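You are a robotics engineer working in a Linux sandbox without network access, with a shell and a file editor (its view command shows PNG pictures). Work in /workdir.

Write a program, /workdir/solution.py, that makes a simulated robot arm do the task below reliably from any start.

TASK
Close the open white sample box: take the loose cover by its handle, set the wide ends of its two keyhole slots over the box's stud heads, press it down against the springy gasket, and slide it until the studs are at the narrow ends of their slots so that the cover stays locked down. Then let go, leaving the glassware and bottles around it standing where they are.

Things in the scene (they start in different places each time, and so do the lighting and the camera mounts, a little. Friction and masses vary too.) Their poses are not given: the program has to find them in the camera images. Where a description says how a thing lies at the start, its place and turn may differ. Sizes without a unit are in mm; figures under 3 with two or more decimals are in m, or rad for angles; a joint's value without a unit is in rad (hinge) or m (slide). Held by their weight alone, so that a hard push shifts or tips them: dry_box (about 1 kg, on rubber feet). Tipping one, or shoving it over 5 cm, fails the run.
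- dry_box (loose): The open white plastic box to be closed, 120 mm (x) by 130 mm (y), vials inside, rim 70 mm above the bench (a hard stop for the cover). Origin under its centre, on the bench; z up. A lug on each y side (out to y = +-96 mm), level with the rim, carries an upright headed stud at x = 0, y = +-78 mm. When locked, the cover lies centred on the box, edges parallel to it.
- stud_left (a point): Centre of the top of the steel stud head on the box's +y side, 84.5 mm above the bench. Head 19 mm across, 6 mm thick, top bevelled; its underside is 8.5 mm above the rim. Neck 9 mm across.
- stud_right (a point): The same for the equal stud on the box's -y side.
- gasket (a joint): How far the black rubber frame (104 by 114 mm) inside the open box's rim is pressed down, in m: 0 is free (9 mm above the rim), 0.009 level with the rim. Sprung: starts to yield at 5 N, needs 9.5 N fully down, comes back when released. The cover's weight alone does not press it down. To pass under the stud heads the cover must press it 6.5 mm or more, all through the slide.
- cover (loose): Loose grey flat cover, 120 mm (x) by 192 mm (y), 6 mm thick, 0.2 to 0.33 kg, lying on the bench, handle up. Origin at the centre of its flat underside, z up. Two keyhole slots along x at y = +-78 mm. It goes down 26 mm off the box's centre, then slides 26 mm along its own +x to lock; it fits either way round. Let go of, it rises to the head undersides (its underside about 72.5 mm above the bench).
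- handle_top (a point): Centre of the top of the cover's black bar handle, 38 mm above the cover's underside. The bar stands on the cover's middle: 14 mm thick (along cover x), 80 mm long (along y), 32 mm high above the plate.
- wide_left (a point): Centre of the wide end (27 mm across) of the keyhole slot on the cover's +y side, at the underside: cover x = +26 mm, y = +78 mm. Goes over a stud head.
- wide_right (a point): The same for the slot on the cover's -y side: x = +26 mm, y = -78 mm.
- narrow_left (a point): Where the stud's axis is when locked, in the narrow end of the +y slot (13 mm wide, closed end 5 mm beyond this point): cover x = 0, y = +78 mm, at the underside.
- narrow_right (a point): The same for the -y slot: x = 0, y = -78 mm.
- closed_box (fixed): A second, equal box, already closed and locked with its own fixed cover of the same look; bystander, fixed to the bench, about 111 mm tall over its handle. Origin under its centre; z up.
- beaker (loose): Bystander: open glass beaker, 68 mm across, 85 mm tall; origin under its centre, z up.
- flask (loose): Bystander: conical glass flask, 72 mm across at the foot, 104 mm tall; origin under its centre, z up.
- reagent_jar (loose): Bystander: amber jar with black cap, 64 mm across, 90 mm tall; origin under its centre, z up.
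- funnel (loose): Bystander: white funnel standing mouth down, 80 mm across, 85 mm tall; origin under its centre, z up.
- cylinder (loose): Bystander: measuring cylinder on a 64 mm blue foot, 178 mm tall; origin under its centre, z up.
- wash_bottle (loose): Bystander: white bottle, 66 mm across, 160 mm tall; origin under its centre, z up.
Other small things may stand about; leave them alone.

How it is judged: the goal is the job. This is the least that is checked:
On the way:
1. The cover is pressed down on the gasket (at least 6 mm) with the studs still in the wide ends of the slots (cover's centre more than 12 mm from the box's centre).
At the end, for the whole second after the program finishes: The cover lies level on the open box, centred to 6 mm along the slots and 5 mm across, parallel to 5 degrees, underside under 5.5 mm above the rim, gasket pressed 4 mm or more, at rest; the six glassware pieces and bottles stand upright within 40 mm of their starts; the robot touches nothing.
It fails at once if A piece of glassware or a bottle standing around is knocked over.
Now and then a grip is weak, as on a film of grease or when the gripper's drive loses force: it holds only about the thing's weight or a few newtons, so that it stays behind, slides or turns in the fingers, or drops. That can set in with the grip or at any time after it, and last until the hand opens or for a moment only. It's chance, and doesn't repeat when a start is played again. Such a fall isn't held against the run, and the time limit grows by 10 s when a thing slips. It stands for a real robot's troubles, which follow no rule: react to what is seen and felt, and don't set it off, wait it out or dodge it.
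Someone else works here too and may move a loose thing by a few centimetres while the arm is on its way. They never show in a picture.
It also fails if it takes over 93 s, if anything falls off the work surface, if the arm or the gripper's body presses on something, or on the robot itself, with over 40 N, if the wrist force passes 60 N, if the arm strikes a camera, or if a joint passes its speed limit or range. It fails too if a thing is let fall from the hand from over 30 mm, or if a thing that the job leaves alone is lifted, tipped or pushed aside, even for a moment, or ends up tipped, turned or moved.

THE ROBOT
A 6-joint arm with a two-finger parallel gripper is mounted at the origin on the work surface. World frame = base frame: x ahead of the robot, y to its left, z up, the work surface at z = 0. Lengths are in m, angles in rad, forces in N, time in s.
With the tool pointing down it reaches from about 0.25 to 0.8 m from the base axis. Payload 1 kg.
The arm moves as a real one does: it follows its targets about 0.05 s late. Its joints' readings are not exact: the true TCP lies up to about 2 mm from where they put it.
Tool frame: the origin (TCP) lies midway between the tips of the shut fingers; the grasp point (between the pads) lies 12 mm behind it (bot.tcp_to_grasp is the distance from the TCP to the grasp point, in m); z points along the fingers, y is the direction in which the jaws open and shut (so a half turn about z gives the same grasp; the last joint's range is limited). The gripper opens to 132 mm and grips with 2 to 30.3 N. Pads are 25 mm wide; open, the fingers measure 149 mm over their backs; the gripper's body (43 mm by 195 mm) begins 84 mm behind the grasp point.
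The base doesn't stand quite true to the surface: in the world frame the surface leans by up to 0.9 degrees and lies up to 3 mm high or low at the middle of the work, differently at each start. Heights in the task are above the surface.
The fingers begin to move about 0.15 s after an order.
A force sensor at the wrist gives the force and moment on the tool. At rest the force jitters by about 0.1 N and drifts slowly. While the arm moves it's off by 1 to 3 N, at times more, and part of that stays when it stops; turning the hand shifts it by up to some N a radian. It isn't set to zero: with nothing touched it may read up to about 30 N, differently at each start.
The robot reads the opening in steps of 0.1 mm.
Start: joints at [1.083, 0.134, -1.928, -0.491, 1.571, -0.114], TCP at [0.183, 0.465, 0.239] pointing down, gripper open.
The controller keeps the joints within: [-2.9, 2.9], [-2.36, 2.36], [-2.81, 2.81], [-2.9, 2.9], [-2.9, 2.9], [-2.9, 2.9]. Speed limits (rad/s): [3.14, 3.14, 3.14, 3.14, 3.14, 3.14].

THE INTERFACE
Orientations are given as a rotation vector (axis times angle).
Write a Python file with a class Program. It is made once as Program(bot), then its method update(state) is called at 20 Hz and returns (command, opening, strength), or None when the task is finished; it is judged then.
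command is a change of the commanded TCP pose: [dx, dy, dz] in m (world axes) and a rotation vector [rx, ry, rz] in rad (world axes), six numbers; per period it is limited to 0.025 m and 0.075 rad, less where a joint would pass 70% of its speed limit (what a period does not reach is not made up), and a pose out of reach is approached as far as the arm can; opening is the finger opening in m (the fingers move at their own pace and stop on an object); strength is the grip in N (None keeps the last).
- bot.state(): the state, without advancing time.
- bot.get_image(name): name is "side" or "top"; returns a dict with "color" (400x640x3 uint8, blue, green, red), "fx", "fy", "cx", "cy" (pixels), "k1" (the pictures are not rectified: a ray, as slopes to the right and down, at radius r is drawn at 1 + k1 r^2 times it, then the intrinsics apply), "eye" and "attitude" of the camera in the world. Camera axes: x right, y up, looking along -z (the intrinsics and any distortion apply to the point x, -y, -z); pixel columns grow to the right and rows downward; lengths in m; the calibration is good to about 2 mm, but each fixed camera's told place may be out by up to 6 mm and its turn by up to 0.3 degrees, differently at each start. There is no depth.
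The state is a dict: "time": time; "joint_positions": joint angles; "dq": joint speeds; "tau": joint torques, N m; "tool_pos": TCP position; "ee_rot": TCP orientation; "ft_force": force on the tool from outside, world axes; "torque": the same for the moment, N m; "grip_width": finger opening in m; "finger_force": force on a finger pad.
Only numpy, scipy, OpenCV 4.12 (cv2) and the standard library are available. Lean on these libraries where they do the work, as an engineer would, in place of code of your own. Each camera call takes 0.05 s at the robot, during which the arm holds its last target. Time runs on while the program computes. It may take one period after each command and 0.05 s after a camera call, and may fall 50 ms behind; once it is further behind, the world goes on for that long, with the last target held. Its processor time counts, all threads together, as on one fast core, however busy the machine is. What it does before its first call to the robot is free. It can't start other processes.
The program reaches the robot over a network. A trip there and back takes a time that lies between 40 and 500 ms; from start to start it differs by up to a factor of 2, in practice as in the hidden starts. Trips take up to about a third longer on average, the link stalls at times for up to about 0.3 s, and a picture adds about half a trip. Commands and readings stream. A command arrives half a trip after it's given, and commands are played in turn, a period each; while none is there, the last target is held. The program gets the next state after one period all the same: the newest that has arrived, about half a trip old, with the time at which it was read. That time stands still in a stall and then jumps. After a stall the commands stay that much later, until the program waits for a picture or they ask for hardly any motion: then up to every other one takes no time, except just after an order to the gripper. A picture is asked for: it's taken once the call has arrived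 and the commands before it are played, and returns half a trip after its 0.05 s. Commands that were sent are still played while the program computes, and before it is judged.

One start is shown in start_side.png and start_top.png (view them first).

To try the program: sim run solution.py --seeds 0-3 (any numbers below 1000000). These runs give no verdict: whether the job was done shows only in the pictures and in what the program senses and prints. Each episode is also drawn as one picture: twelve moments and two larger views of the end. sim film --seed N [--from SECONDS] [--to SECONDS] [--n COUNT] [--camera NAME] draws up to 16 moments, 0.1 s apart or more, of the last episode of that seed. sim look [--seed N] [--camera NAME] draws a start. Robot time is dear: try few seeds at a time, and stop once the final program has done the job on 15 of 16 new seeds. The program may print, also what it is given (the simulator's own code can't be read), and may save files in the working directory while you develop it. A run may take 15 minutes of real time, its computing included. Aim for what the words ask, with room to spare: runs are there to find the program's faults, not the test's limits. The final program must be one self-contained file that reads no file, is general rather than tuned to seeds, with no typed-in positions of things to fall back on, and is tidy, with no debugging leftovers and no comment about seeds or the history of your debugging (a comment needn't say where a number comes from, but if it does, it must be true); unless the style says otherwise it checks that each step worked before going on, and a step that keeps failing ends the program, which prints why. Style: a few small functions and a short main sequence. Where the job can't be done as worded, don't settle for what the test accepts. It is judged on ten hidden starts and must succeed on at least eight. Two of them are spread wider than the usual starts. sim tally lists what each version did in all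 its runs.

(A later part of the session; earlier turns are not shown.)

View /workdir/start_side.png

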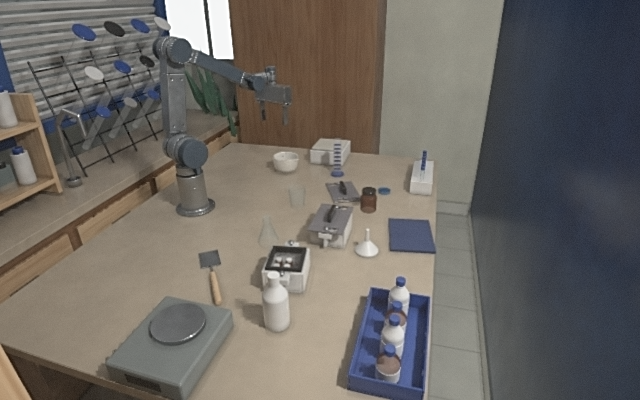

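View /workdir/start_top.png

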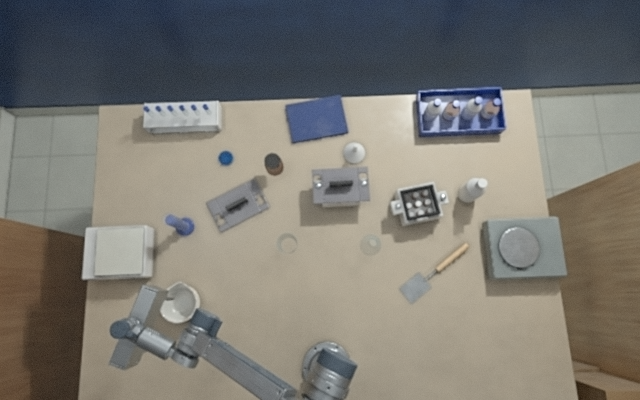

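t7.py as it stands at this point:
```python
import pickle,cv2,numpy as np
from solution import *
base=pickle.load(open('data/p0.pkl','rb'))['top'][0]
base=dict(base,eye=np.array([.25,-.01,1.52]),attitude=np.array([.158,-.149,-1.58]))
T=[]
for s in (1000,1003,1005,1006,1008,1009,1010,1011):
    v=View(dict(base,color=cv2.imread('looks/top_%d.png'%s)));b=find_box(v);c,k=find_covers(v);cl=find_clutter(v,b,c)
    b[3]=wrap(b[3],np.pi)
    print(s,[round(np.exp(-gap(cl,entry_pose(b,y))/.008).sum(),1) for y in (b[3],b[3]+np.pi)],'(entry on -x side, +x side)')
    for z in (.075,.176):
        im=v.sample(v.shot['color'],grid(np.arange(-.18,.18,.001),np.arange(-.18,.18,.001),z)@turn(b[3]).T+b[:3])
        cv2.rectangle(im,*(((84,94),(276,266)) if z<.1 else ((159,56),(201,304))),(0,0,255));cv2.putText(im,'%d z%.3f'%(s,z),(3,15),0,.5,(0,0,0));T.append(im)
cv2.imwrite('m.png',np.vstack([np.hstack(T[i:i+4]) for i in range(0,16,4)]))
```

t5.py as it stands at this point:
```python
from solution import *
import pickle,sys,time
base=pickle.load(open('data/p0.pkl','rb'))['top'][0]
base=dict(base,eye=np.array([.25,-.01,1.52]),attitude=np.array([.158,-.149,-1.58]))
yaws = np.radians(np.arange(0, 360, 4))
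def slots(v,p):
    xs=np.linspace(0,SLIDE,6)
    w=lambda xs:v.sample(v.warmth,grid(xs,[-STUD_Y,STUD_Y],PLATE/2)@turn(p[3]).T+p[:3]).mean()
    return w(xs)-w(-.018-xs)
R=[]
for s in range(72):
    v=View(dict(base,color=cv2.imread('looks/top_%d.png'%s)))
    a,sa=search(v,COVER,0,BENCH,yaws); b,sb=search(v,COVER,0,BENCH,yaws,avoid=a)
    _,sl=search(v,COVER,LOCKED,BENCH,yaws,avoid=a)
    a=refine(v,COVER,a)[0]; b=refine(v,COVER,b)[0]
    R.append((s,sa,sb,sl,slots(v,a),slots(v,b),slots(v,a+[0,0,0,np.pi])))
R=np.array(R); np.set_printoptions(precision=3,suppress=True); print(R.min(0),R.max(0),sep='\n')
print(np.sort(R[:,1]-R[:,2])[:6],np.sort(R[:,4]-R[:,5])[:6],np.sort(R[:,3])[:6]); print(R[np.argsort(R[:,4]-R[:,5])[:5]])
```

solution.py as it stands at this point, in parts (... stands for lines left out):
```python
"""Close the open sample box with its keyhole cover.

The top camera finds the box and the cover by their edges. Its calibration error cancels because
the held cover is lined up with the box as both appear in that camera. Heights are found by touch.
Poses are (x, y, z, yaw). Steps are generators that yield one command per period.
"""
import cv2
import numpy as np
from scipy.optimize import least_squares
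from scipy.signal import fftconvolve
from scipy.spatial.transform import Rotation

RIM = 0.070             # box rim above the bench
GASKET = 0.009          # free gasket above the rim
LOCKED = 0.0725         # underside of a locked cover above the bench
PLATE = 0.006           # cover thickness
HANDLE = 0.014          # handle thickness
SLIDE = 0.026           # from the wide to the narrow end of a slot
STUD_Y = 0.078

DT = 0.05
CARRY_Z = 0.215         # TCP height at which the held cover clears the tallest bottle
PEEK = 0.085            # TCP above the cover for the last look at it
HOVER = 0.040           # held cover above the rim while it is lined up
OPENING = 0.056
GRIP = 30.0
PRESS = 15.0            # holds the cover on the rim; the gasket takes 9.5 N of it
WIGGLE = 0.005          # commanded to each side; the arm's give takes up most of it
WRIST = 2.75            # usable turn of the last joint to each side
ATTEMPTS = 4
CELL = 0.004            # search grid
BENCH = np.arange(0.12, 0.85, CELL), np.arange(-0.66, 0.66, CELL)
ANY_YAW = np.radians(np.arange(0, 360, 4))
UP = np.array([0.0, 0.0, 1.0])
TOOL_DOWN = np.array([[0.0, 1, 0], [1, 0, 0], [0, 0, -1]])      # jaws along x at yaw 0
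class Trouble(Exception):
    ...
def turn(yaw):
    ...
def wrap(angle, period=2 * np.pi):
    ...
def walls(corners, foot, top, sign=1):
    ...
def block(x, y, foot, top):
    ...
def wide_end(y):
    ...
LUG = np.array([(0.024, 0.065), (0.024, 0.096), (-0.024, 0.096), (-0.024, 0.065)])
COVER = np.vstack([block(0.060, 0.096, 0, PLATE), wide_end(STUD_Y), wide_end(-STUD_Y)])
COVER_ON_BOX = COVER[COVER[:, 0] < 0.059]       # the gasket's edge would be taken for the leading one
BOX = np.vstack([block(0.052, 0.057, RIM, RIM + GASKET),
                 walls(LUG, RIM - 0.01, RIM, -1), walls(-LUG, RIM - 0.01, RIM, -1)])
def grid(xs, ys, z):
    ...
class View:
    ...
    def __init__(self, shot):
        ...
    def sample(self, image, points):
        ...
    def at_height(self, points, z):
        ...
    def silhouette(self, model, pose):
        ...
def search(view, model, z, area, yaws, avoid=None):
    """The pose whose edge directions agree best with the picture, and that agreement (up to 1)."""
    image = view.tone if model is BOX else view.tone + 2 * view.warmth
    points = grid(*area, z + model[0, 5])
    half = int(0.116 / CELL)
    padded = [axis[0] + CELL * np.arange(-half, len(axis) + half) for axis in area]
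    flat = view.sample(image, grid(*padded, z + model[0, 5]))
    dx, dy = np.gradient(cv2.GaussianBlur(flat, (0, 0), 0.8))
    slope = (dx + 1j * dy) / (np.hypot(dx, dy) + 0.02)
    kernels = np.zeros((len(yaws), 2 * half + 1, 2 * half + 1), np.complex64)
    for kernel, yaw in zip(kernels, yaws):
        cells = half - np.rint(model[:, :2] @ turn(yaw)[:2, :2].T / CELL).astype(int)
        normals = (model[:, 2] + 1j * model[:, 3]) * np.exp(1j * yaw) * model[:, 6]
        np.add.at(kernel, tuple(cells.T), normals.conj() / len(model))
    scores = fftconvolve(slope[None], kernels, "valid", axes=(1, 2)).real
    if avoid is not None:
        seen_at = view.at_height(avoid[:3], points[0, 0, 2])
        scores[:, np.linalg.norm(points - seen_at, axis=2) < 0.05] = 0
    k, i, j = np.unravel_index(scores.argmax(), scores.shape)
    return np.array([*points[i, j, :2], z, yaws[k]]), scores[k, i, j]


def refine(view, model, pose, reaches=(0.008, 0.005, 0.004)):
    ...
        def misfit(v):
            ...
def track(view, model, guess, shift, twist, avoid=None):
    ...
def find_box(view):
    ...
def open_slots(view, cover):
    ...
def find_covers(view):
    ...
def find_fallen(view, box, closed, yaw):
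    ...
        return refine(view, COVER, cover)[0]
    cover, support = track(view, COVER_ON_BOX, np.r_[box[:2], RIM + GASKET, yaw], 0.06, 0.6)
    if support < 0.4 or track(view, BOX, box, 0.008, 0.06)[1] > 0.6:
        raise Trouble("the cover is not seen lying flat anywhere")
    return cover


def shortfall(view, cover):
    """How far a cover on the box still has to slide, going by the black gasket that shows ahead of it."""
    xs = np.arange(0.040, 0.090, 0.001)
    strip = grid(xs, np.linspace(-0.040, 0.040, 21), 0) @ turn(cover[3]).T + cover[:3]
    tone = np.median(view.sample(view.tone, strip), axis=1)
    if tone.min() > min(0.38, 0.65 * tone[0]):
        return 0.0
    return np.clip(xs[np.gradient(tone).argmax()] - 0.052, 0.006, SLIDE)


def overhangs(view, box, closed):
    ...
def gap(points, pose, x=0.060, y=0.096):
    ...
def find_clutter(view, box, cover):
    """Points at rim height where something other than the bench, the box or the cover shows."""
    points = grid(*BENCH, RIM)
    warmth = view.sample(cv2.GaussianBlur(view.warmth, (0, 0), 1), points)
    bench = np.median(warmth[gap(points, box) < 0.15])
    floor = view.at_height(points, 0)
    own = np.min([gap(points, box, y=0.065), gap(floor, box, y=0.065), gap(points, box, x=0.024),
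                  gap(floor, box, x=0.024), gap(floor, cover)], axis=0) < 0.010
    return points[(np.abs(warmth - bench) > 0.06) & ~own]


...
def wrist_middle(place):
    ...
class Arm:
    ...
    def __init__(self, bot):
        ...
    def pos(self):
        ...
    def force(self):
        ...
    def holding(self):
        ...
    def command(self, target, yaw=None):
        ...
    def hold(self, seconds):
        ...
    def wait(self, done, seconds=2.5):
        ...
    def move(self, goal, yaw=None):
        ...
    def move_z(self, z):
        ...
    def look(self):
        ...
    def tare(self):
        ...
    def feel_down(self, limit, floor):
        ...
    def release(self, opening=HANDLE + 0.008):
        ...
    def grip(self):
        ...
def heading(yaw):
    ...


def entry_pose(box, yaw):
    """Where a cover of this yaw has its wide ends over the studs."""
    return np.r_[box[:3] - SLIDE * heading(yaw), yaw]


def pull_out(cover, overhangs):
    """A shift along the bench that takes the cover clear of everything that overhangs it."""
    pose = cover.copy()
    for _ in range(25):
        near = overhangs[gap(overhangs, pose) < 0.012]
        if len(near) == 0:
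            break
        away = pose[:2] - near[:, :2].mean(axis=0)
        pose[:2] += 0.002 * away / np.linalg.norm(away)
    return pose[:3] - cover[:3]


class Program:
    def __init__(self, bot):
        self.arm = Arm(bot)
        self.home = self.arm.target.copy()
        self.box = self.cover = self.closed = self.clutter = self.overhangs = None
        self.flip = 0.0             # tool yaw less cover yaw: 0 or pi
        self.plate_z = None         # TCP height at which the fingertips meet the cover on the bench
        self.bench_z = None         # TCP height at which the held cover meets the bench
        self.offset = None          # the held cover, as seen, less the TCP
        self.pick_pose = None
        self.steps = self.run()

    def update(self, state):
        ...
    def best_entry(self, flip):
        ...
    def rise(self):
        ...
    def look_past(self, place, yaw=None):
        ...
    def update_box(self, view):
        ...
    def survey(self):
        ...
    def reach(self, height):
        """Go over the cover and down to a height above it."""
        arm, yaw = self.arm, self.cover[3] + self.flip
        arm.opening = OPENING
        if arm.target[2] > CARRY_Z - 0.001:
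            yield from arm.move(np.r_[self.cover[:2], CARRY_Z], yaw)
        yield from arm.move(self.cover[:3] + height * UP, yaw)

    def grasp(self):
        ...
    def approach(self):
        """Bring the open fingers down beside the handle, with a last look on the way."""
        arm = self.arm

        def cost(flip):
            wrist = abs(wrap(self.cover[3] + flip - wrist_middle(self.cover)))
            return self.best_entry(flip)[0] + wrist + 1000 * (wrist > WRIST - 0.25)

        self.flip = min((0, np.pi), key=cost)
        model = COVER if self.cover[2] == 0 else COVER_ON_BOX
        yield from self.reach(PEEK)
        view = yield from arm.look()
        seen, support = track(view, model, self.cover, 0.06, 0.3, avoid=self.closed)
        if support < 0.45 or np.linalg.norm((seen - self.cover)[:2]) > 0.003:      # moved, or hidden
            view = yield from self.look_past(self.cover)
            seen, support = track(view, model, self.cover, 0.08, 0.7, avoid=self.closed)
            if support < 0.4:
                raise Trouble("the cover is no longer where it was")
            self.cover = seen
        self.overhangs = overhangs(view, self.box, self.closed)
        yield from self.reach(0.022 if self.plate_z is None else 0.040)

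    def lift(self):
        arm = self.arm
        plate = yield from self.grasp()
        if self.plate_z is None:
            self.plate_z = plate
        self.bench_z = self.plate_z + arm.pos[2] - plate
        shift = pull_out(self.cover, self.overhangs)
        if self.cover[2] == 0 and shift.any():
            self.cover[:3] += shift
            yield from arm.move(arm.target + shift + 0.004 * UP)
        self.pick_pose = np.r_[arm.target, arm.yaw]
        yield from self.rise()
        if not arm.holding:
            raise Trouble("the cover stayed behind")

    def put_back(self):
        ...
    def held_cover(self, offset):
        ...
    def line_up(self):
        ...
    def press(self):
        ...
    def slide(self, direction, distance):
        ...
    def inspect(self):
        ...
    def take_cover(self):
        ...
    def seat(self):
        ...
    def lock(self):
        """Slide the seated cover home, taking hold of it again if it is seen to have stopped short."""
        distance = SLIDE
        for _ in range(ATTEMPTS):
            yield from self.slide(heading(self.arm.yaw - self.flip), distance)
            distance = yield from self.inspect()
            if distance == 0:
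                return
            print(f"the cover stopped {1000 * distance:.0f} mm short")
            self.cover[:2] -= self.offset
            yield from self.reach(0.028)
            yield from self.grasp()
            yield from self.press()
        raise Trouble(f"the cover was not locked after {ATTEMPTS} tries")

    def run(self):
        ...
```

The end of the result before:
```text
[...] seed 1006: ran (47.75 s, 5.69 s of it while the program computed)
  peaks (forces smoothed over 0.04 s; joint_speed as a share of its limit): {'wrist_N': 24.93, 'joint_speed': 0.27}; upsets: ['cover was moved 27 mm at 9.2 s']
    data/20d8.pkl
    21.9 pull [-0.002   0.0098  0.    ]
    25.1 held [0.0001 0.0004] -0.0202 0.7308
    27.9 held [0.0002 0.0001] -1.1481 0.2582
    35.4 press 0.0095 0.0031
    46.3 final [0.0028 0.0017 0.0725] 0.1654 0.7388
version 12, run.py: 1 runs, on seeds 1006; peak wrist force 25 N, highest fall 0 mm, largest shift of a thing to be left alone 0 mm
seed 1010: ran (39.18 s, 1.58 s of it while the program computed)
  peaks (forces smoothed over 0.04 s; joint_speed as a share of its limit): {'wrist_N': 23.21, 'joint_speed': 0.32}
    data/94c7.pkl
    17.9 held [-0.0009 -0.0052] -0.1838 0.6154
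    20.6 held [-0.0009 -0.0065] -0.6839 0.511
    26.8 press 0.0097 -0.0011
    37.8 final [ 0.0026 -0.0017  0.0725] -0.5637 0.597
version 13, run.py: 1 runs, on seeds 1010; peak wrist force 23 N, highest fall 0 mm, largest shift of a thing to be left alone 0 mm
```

```bash
cd /workdir; python3 - <<'E'
import cv2,numpy as np
T=[]
for s in (1000,1001,1003,1004,1007,1008,1011,1013,1002,1012):
    im=cv2.imread(f'looks/f_{s}.png')
    for i in (0,5,6,7,15):
        r,c=divmod(i,4); t=cv2.resize(im[r*225+70:r*225+165,c*300+55:c*300+245],None,fx=2.1,fy=2.1,interpolation=cv2.INTER_CUBIC)
        cv2.putText(t,f'{s} {i*1.4:.1f}',(3,15),0,.5,(0,0,255));T.append(t)
cv2.imwrite('z.png',np.vstack([np.hstack(T[i:i+5]) for i in range(0,50,5)]))
E
```

View /workdir/z.png

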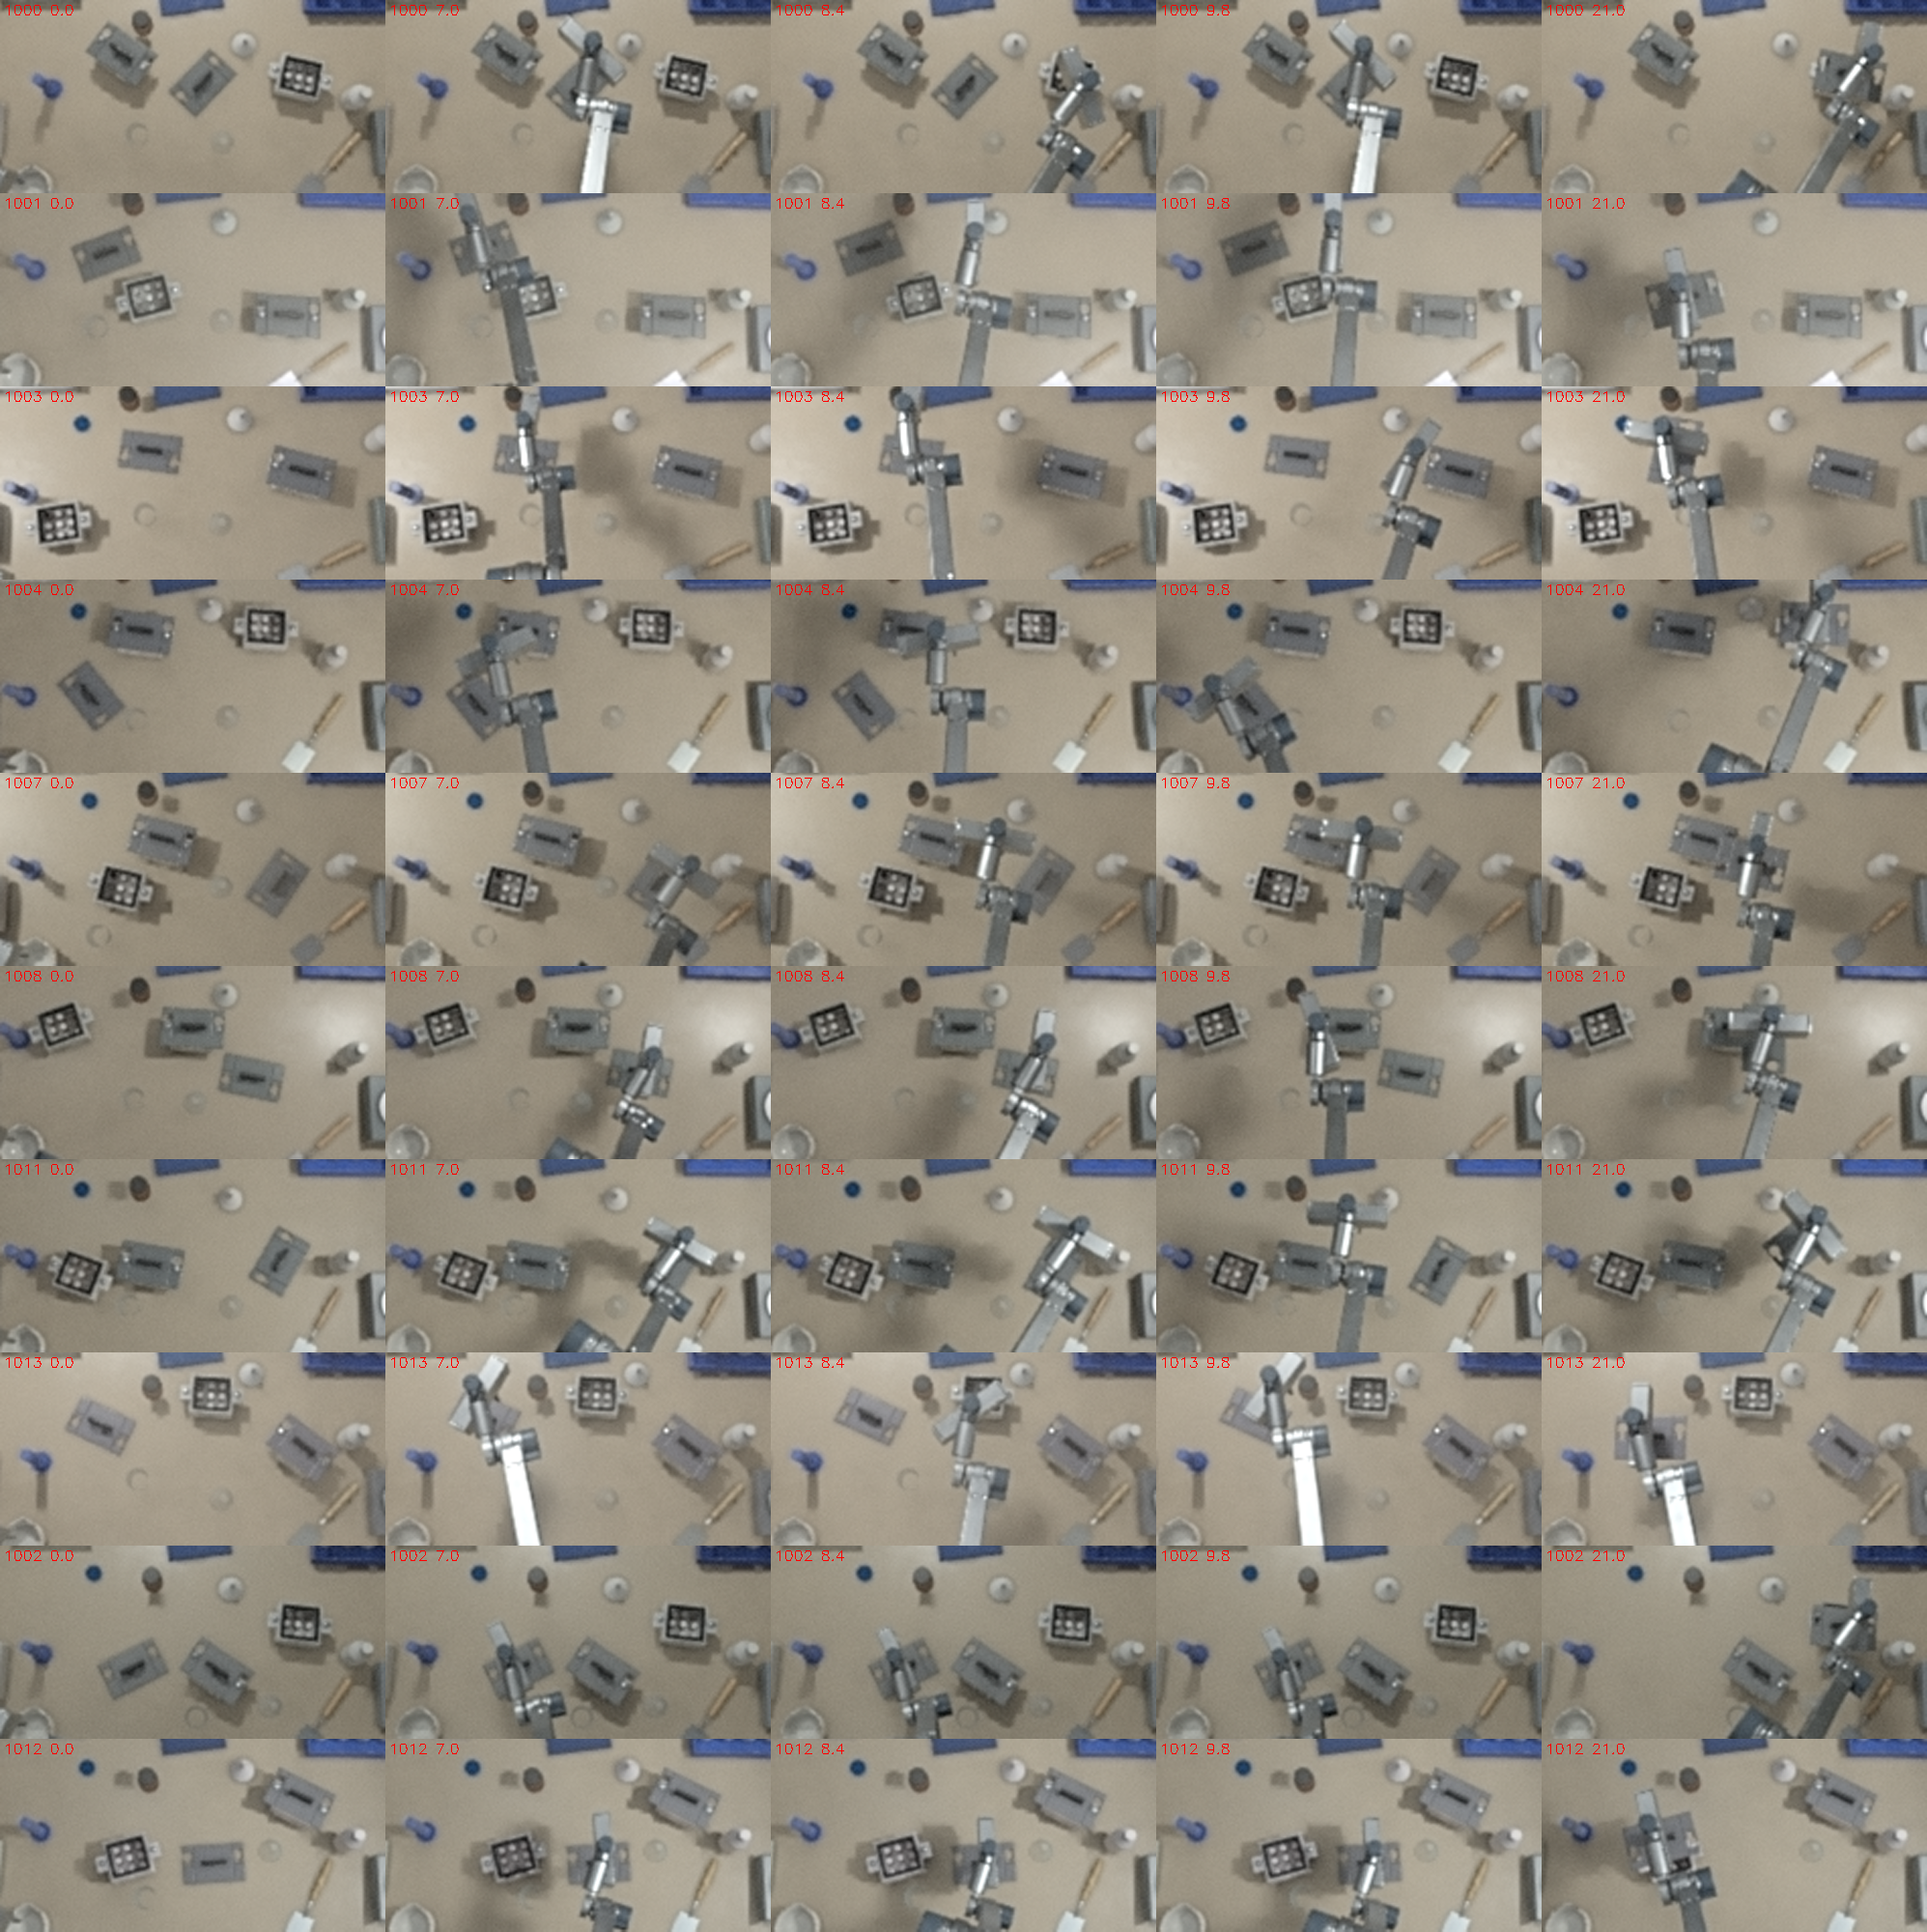

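```bash
cd /workdir; (cat src.py dev.py; echo "# 1004") > run.py; sim run run.py --seeds 1004 | grep -v "strip\|drawn" | tee o.txt; sim tally | grep "^version" | tail -1; python3 - <<'E'
import re,pickle,cv2,numpy as np
from solution import *
tr,sh=pickle.load(open(re.search(r'data/\w+.pkl',open('o.txt').read()).group(0),'rb'))
c=find_covers(View(sh[0][0]))[0]
cv2.imwrite('z.png',np.hstack([cv2.convertScaleAbs(View(sh[i][0]).sample(sh[i][0]['color'],grid(c[0]-np.arange(-.15,.2,.0007),c[1]-np.arange(-.15,.25,.0007),0)),alpha=2.2,beta=-100) for i in (0,2,3)]))
E
```

View /workdir/z.png

```text
seed 1004: ran (41.03 s, 1.94 s of it while the program computed)
  peaks (forces smoothed over 0.04 s; joint_speed as a share of its limit): {'wrist_N': 23.21, 'joint_speed': 0.33}; upsets: ['cover was moved 32 mm at 3.7 s']
  printed:
    data/8c84.pkl
    5.4 peek [0.393  0.238  0.     2.3464] 0.2143 [-0.0615 -0.0435  0.      0.1041]
    8.2 clear [0.4244 0.2718 0.     2.242 ] 0.7912 [-0.0302 -0.0097  0.     -0.0003]
    15.0 plate 0.0067 0.0101
    19.5 held [-0.004  -0.0177] -0.2846 0.6484
    19.5 box [ 0.6382 -0.2616  0.      3.0493] 0.8062 [0.0001 0.     0.     0.0017]
    22.2 held [-0.0045 -0.0177] -0.2277 0.4725
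    29.1 press 0.0101 -0.0035
    35.7 left 0.0009
    39.6 final [ 0.0018 -0.0003  0.0725] -0.7772 0.5373
    the box is closed and locked
1 run
version 14, run.py: 1 runs, on seeds 1004; peak wrist force 23 N, highest fall 0 mm, largest shift of a thing to be left alone 6 mm
```

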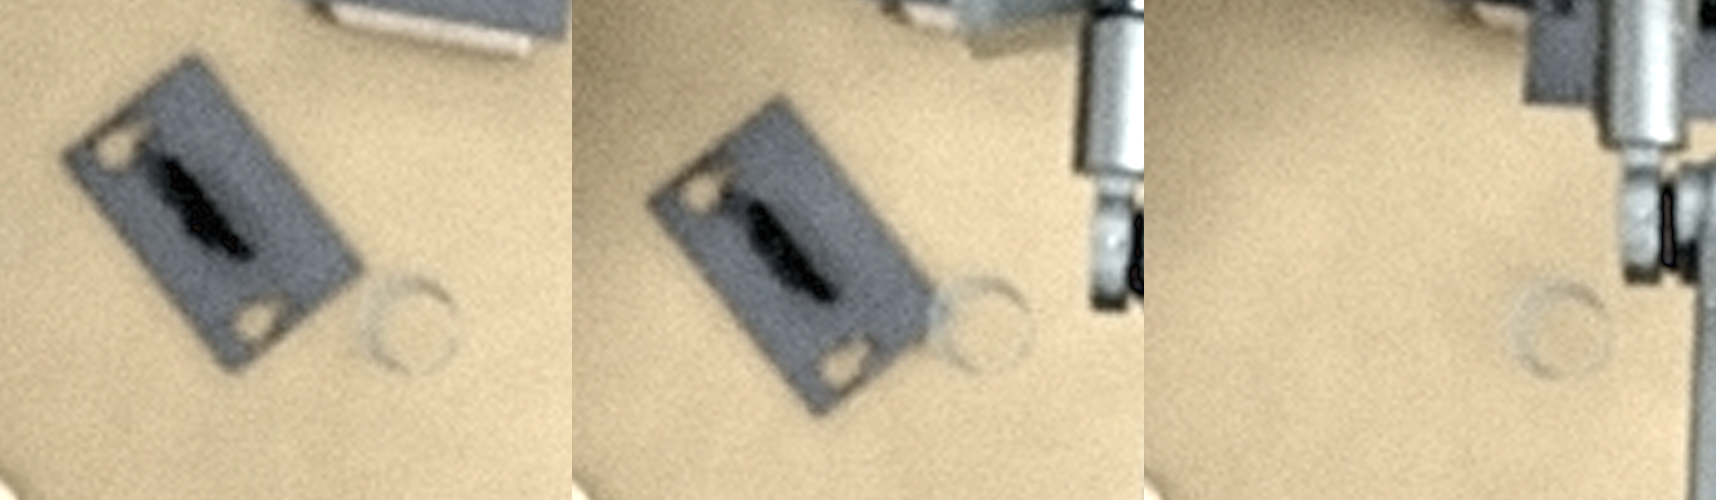

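```bash
cd /workdir; cat > t8.py <<'E'
import pickle,cv2,numpy as np,glob
from solution import *
T=[];W=[]
for f in sorted(glob.glob('data/????.pkl')):
    tr,sh=pickle.load(open(f,'rb')); im,st=sh[1]; v=View(im); p=st['tool_pos']
    g=grid(p[0]-np.arange(-.07,.07,.0007),p[1]-np.arange(-.07,.07,.0007),p[2]+.25)
    a=v.sample(im['color'],g); cv2.circle(a,(100,100),2,(0,0,255),-1); cv2.putText(a,f[5:9],(3,15),0,.5,(0,0,255))
    w=np.clip(128+v.sample(v.warmth,g)*400,0,255).astype(np.uint8)
    T.append(np.vstack([a,cv2.cvtColor(w,8)]))
while len(T)%9:T.append(T[0]*0)
cv2.imwrite('z.png',np.vstack([np.hstack(T[i:i+9]) for i in range(0,len(T),9)]))
E
python3 t8.py
```

View /workdir/z.png

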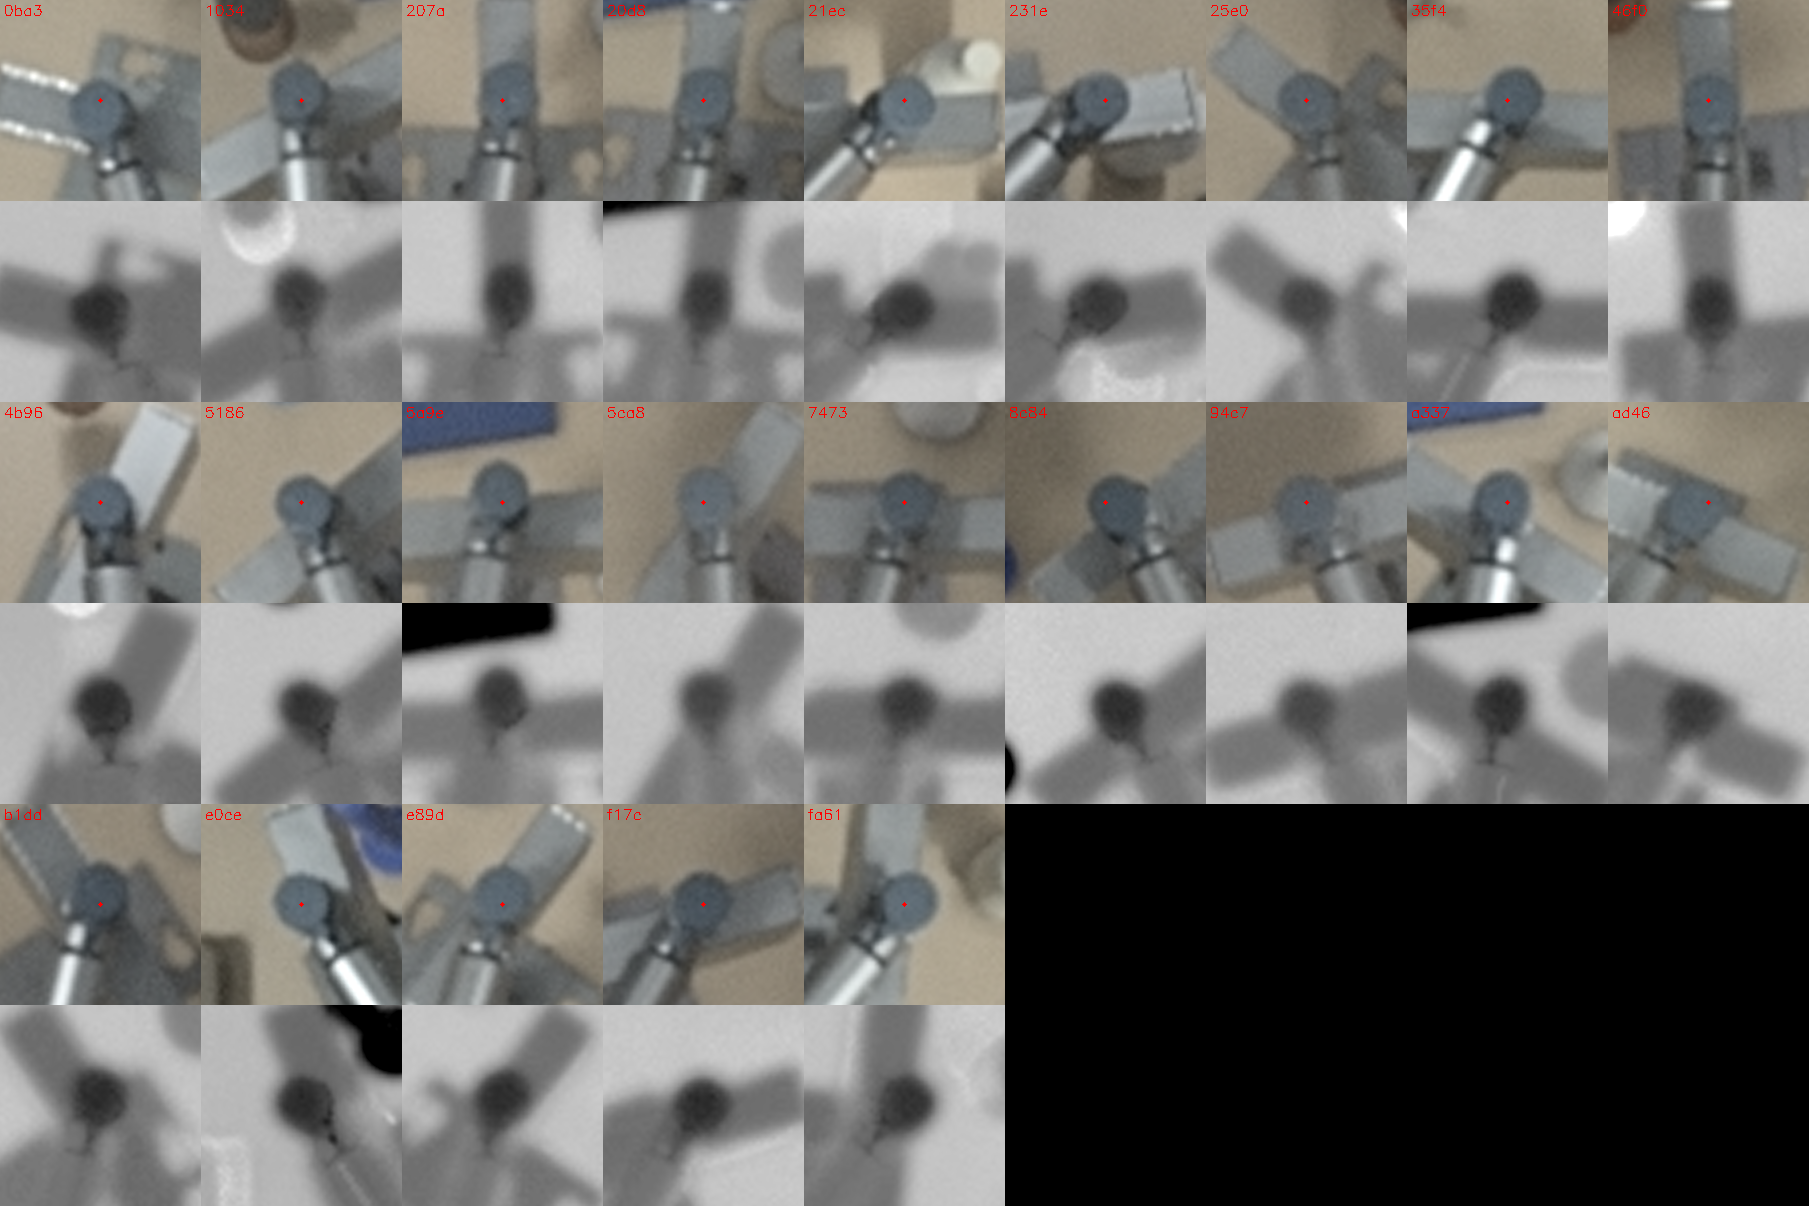

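```bash
cd /workdir; cat > t9.py <<'E'
import pickle,cv2,numpy as np,glob
from solution import *
def cap(view,tcp,H):
    span=np.arange(-0.045,0.0451,0.001)
    pts=grid(tcp[0]+span,tcp[1]+span,tcp[2]+H)
    w=view.sample(view.warmth,pts)
    disc=(np.hypot(*np.meshgrid(span,span))<0.019).astype(np.float32)[20:-20,20:-20]
    sc=cv2.matchTemplate(np.clip(-w,0.05,0.3),disc,cv2.TM_CCOEFF_NORMED)
    i,j=np.unravel_index(sc.argmax(),sc.shape)
    return 0.001*(np.array([i,j])-20),sc.max()
D=[]
for f in sorted(glob.glob('data/????.pkl')):
    tr,sh=pickle.load(open(f,'rb'))
    g=[x for x in tr if 'grip/hold' in x[0]][0]; zg=g[4]['tool_pos'][2]
    held=[(im,st) for im,st in sh if abs(st['grip_width']-.014)<.002]
    im,st=held[0]; yaw=min(tr,key=lambda x:abs(x[4]['time']-st['time']))[2]; v=View(im)
    s,q=max((track(v,COVER,np.r_[st['tool_pos'][:2],st['tool_pos'][2]-zg,yaw+k],.044,0) for k in(0,np.pi)),key=lambda r:r[1])
    D.append((f,View(sh[1][0]),sh[1][1]['tool_pos'],g[2],yaw,s[:2]-st['tool_pos'][:2]))
for H in (.23,.24,.245,.25,.26):
    E=[]
    for f,v,p,yg,yn,off in D:
        c,q=cap(v,p,H); pred=c-(c@turn(yg)[:2,1])*turn(yn)[:2,1]
        E.append(np.r_[(off-pred)@turn(yn)[:2,:2],off@turn(yn)[:2,:2]]*1000)
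        if H==.245: print(f,c*1000,'%.2f'%q,E[-1].round(1))
    print(H,np.sqrt(np.mean(np.square(E),0)).round(2),np.abs(E).max(0).round(1))
E
python3 t9.py
```

```text
0.23 [3.56 4.08 3.67 7.66] [ 7.3 10.6  9.1 23.6]
0.24 [2.2  1.8  3.67 7.66] [ 4.9  5.4  9.1 23.6]
data/0ba3.pkl [-8.  1.] 0.86 [-1.1  2.2 -9.1  9.4]
data/1034.pkl [2. 2.] 0.86 [ 2.3 -1.4  3.9 -1.8]
data/207a.pkl [ 6. -4.] 0.79 [ 2.  -0.1 -3.2  0.7]
data/20d8.pkl [ 2. -2.] 0.81 [-2.4  0.  -0.   0.3]
data/21ec.pkl [-6. -1.] 0.83 [-1.8 -0.6 -7.  -9.8]
data/231e.pkl [-3.  3.] 0.87 [-1.  -2.   1.1 -3.4]
data/25e0.pkl [-2.  1.] 0.83 [-1.9  0.5  0.2  1.9]
data/35f4.pkl [-1. -4.] 0.90 [-1.4  0.5 -0.1  5.5]
data/46f0.pkl [-3. -1.] 0.82 [-3.  -0.  -5.5 -1.3]
data/4b96.pkl [-2. -3.] 0.91 [-0.5 -3.9  0.8  3. ]
data/5186.pkl [-6. -5.] 0.85 [-4.5 -2.4  0.5 11.4]
data/5a9e.pkl [3. 1.] 0.88 [-3.4 -0.9 -6.5 -4.2]
data/5ca8.pkl [ 2. -4.] 0.83 [-1.1 -0.1  1.8 -5.7]
data/7473.pkl [-2. -1.] 0.89 [-1.5 -1.2  0.2  2.3]
data/8c84.pkl [ -6. -10.] 0.88 [-2.6 -3.6  2.4 17.9]
data/94c7.pkl [-6.  0.] 0.87 [-2.8  1.   2.7  4.5]
data/a337.pkl [-2.  5.] 0.89 [-3.2 -0.5  0.  -0.4]
data/ad46.pkl [-5. 11.] 0.89 [ 0.3  2.8 -0.5 23.6]
data/b1dd.pkl [6. 2.] 0.90 [ 1.1 -0.1  6.1  2.1]
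data/e0ce.pkl [ 2. -3.] 0.85 [ 4.2 -5.1  1.7  1.1]
data/e89d.pkl [5. 0.] 0.84 [ 0.5  0.2 -4.1  1.2]
data/f17c.pkl [-1.  1.] 0.88 [ 2.2 -2.3  1.1 -0.8]
data/fa61.pkl [2. 0.] 0.87 [-1.5 -3.7  0.4 -3.9]
0.245 [2.31 2.1  3.67 7.66] [ 4.5  5.1  9.1 23.6]
0.25 [2.95 3.47 3.67 7.66] [ 5.4  8.7  9.1 23.6]
0.26 [4.78 6.57 3.67 7.66] [ 8.3 13.9  9.1 23.6]
```

```bash
cd /workdir; python3 - <<'E'
s=open('src.py').read()
def rep(a,b):
    global s
    assert a in s,a
    s=s.replace(a,b)
rep("STUD_Y = 0.078\n","STUD_Y = 0.078\nCAP_Z = 0.242           # the blue cap on the wrist, above the TCP\nCAP_RADIUS = 0.019\n")
rep('''def shortfall(''','''def camera_offset(view, tcp):
    """Where the camera shows the wrist's blue cap, less where it is."""
    span = 0.001 * np.arange(-45, 46)
    blueness = np.clip(-view.sample(view.warmth, grid(tcp[0] + span, tcp[1] + span, tcp[2] + CAP_Z)), 0.05, 0.3)
    disc = np.float32(np.hypot(*np.meshgrid(span, span)) < CAP_RADIUS)[20:-20, 20:-20]
    _, score, _, (j, i) = cv2.minMaxLoc(cv2.matchTemplate(blueness, disc, cv2.TM_CCOEFF_NORMED))
    log("cap", i - 20, j - 20, score)
    return 0.001 * (np.array([i, j]) - 20) if score > 0.65 else np.zeros(2)


def shortfall(''')
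rep('''    scores = fftconvolve(slope[None], kernels, "valid", axes=(1, 2)).real
''','''    scores = np.vstack([fftconvolve(slope[None], kernels[k:k + 6], "valid", axes=(1, 2)).real.copy()
                        for k in range(0, len(kernels), 6)])
''')
rep('''    return points[(np.abs(warmth - bench) > 0.06) & ~own]''','''    amber = (warmth > bench + 0.06) & (view.sample(view.tone, points) < 0.75)
    return points[((warmth < bench - 0.06) | amber) & ~own]''')
rep("Points at rim height where something other than the bench, the box or the cover shows.","Points at rim height where something grey, white, blue or amber shows, besides box and cover.")
rep('''def pull_out(cover, overhangs):
    """A shift along the bench that takes the cover clear of everything that overhangs it."""
    pose = cover.copy()
''','''def pull_out(cover, before, overhangs):
    """A shift along the bench that frees the cover: back from whatever it may have been moved
    against, then out from under anything that overhangs it."""
    pose, back = cover.copy(), (before - cover)[:2]
    pose[:2] += back * 0.012 / max(np.linalg.norm(back), 0.012)
''')
rep('''        self.overhangs = overhangs(view, self.box, self.closed)
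''','''        on_bench = self.cover[2] == 0
        self.freeing = on_bench * pull_out(self.cover, before, overhangs(view, self.box, self.closed))
''')
rep('''        shift = pull_out(self.cover, self.overhangs)
        if self.cover[2] == 0 and shift.any():
            log("pull", shift)
            self.cover[:3] += shift
            yield from arm.move(arm.target + shift + 0.004 * UP)
''','''        if self.freeing.any():
            log("pull", self.freeing)
            yield from arm.move(arm.target + self.freeing + 0.004 * UP)
            self.freeing = np.zeros(3)
''')
rep("self.closed = self.clutter = self.overhangs = None","self.closed = self.clutter = None")
rep("        self.offset = None          # the held cover, as seen, less the TCP\n","        self.offset = np.zeros(2)   # the cover as seen, less the TCP that holds it\n        self.freeing = np.zeros(3)  # shift of the cover before it is lifted\n")
rep('''        arm, yaw = self.arm, self.cover[3] + self.flip
        arm.opening = OPENING
        if arm.target[2] > CARRY_Z - 0.001:
            yield from arm.move(np.r_[self.cover[:2], CARRY_Z], yaw)
        yield from arm.move(self.cover[:3] + height * UP, yaw)
''','''        arm, place, yaw = self.arm, self.cover[:2] - self.offset, self.cover[3] + self.flip
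        arm.opening = OPENING
        if arm.target[2] > CARRY_Z - 0.001:
            yield from arm.move(np.r_[place, CARRY_Z], yaw)
        yield from arm.move(np.r_[place, self.cover[2] + height], yaw)
''')
rep("            self.cover[:2] -= self.offset\n","")
rep('''        model = COVER if self.cover[2] == 0 else COVER_ON_BOX
        yield from self.reach(PEEK)
        view = yield from arm.look()
''','''        before, on_bench = self.cover, self.cover[2] == 0
        model = COVER if on_bench else COVER_ON_BOX
        yield from self.reach(PEEK)
        view = yield from arm.look()
        self.offset = camera_offset(view, arm.pos)
''')
rep("        on_bench = self.cover[2] == 0\n        self.freeing","        self.freeing")
rep("The top camera finds the box and the cover by their edges. Its calibration error cancels because\nthe held cover is lined up with the box as both appear in that camera. Heights are found by touch.","The top camera finds the box and the cover by their edges. Its calibration error is measured on\nthe wrist for the grasp, and cancels at the box because the held cover is lined up as both appear\nin that camera. Heights are found by touch.")
open('src.py','w').write(s)
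E
grep -v '^\s*log(' src.py > solution.py; python3 t7.py; time python3 t5.py | head -5; cat src.py dev.py > run.py; sim run run.py --seeds 1004 | grep -v "strip\|drawn"; sim run run.py --seeds 3 | grep -v "strip\|drawn"; sim tally | grep "^version" | tail -1
```

```text
1000 [np.float64(0.2), np.float64(0.2)] (entry on -x side, +x side)
1003 [np.float64(1.6), np.float64(115.4)] (entry on -x side, +x side)
1005 [np.float64(1.4), np.float64(2.9)] (entry on -x side, +x side)
1006 [np.float64(0.2), np.float64(71.1)] (entry on -x side, +x side)
1008 [np.float64(10.6), np.float64(10.6)] (entry on -x side, +x side)
1009 [np.float64(3.8), np.float64(73.9)] (entry on -x side, +x side)
1010 [np.float64(0.1), np.float64(51.7)] (entry on -x side, +x side)
1011 [np.float64(7.9), np.float64(42.0)] (entry on -x side, +x side)
[ 0.     0.725  0.532  0.643  0.096 -0.011 -0.116]
[71.     0.854  0.78   0.808  0.165  0.091 -0.068]
[0.038 0.039 0.042 0.042 0.047 0.054] [0.06  0.062 0.064 0.064 0.064 0.066] [0.643 0.667 0.671 0.677 0.679 0.685]
[[30.     0.811  0.691  0.728  0.113  0.054 -0.088]
 [49.     0.823  0.73   0.769  0.107  0.046 -0.083]
seed 1004: ran (39.53 s, 0.54 s of it while the program computed)
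  peaks (forces smoothed over 0.04 s; joint_speed as a share of its limit): {'wrist_N': 21.67, 'joint_speed': 0.33}; upsets: ['cover was moved 32 mm at 2.3 s']
  printed:
    data/8c84.pkl
    3.9 cap -6 -9 0.8866
    3.9 peek [0.3928 0.2404 0.     2.4683] 0.2473 [-0.0617 -0.0411  0.      0.226 ]
    6.7 clear [0.4242 0.2719 0.     2.24  ] 0.7637 [-0.0303 -0.0096  0.     -0.0023]
    13.3 plate 0.0068 0.0102
    13.3 pull [0.0114 0.0036 0.    ]
    18.1 held [-0.0033 -0.0062] -0.3096 0.5934
    18.1 box [ 0.6382 -0.2618  0.      3.0498] 0.8125 [ 0.0001 -0.0001  0.      0.0022]
    20.8 held [-0.0038 -0.0062] -0.3771 0.511
    27.6 press 0.0108 -0.0017
    34.1 left 0.001
    38.1 final [ 0.0022 -0.      0.0725] -0.9566 0.5149
    the box is closed and locked
1 run
seed 3: ran (42.51 s, 0.62 s of it while the program computed)
  peaks (forces smoothed over 0.04 s; joint_speed as a share of its limit): {'wrist_N': 24.51, 'joint_speed': 0.34}; upsets: ['cover was moved 25 mm at 3.7 s']
  printed:
    data/35f4.pkl
    5.8 cap 0 -5 0.9001
    5.8 peek [ 0.5214 -0.1919  0.      4.6663] 0.2802 [-0.0018  0.0165  0.     -0.0369]
    8.7 clear [ 0.5111 -0.1876  0.      4.7032] 0.5879 [-0.012   0.0207  0.      0.    ]
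    16.3 plate 0.0025 0.0059
    16.3 pull [ 0.0069 -0.0143  0.    ]
    20.2 held [ 0.0004 -0.0051] 0.0 0.6319
    20.2 box [ 0.5048 -0.0313  0.      0.0673] 0.8625 [-0.0002 -0.      0.      0.0011]
    23.1 held [ 0.0006 -0.0054] 0.1382 0.5989
    29.4 press 0.01 0.0015
    37.1 left 0.0008
    41.0 final [0.0023 0.0001 0.0725] 0.374 0.6493
    the box is closed and locked
1 run
version 15, run.py: 2 runs, on seeds 3,1004; peak wrist force 24 N, highest fall 0 mm, largest shift of a thing to be left alone 0 mm

real	1m6.275s
user	1m2.924s
sys	0m3.908s
```

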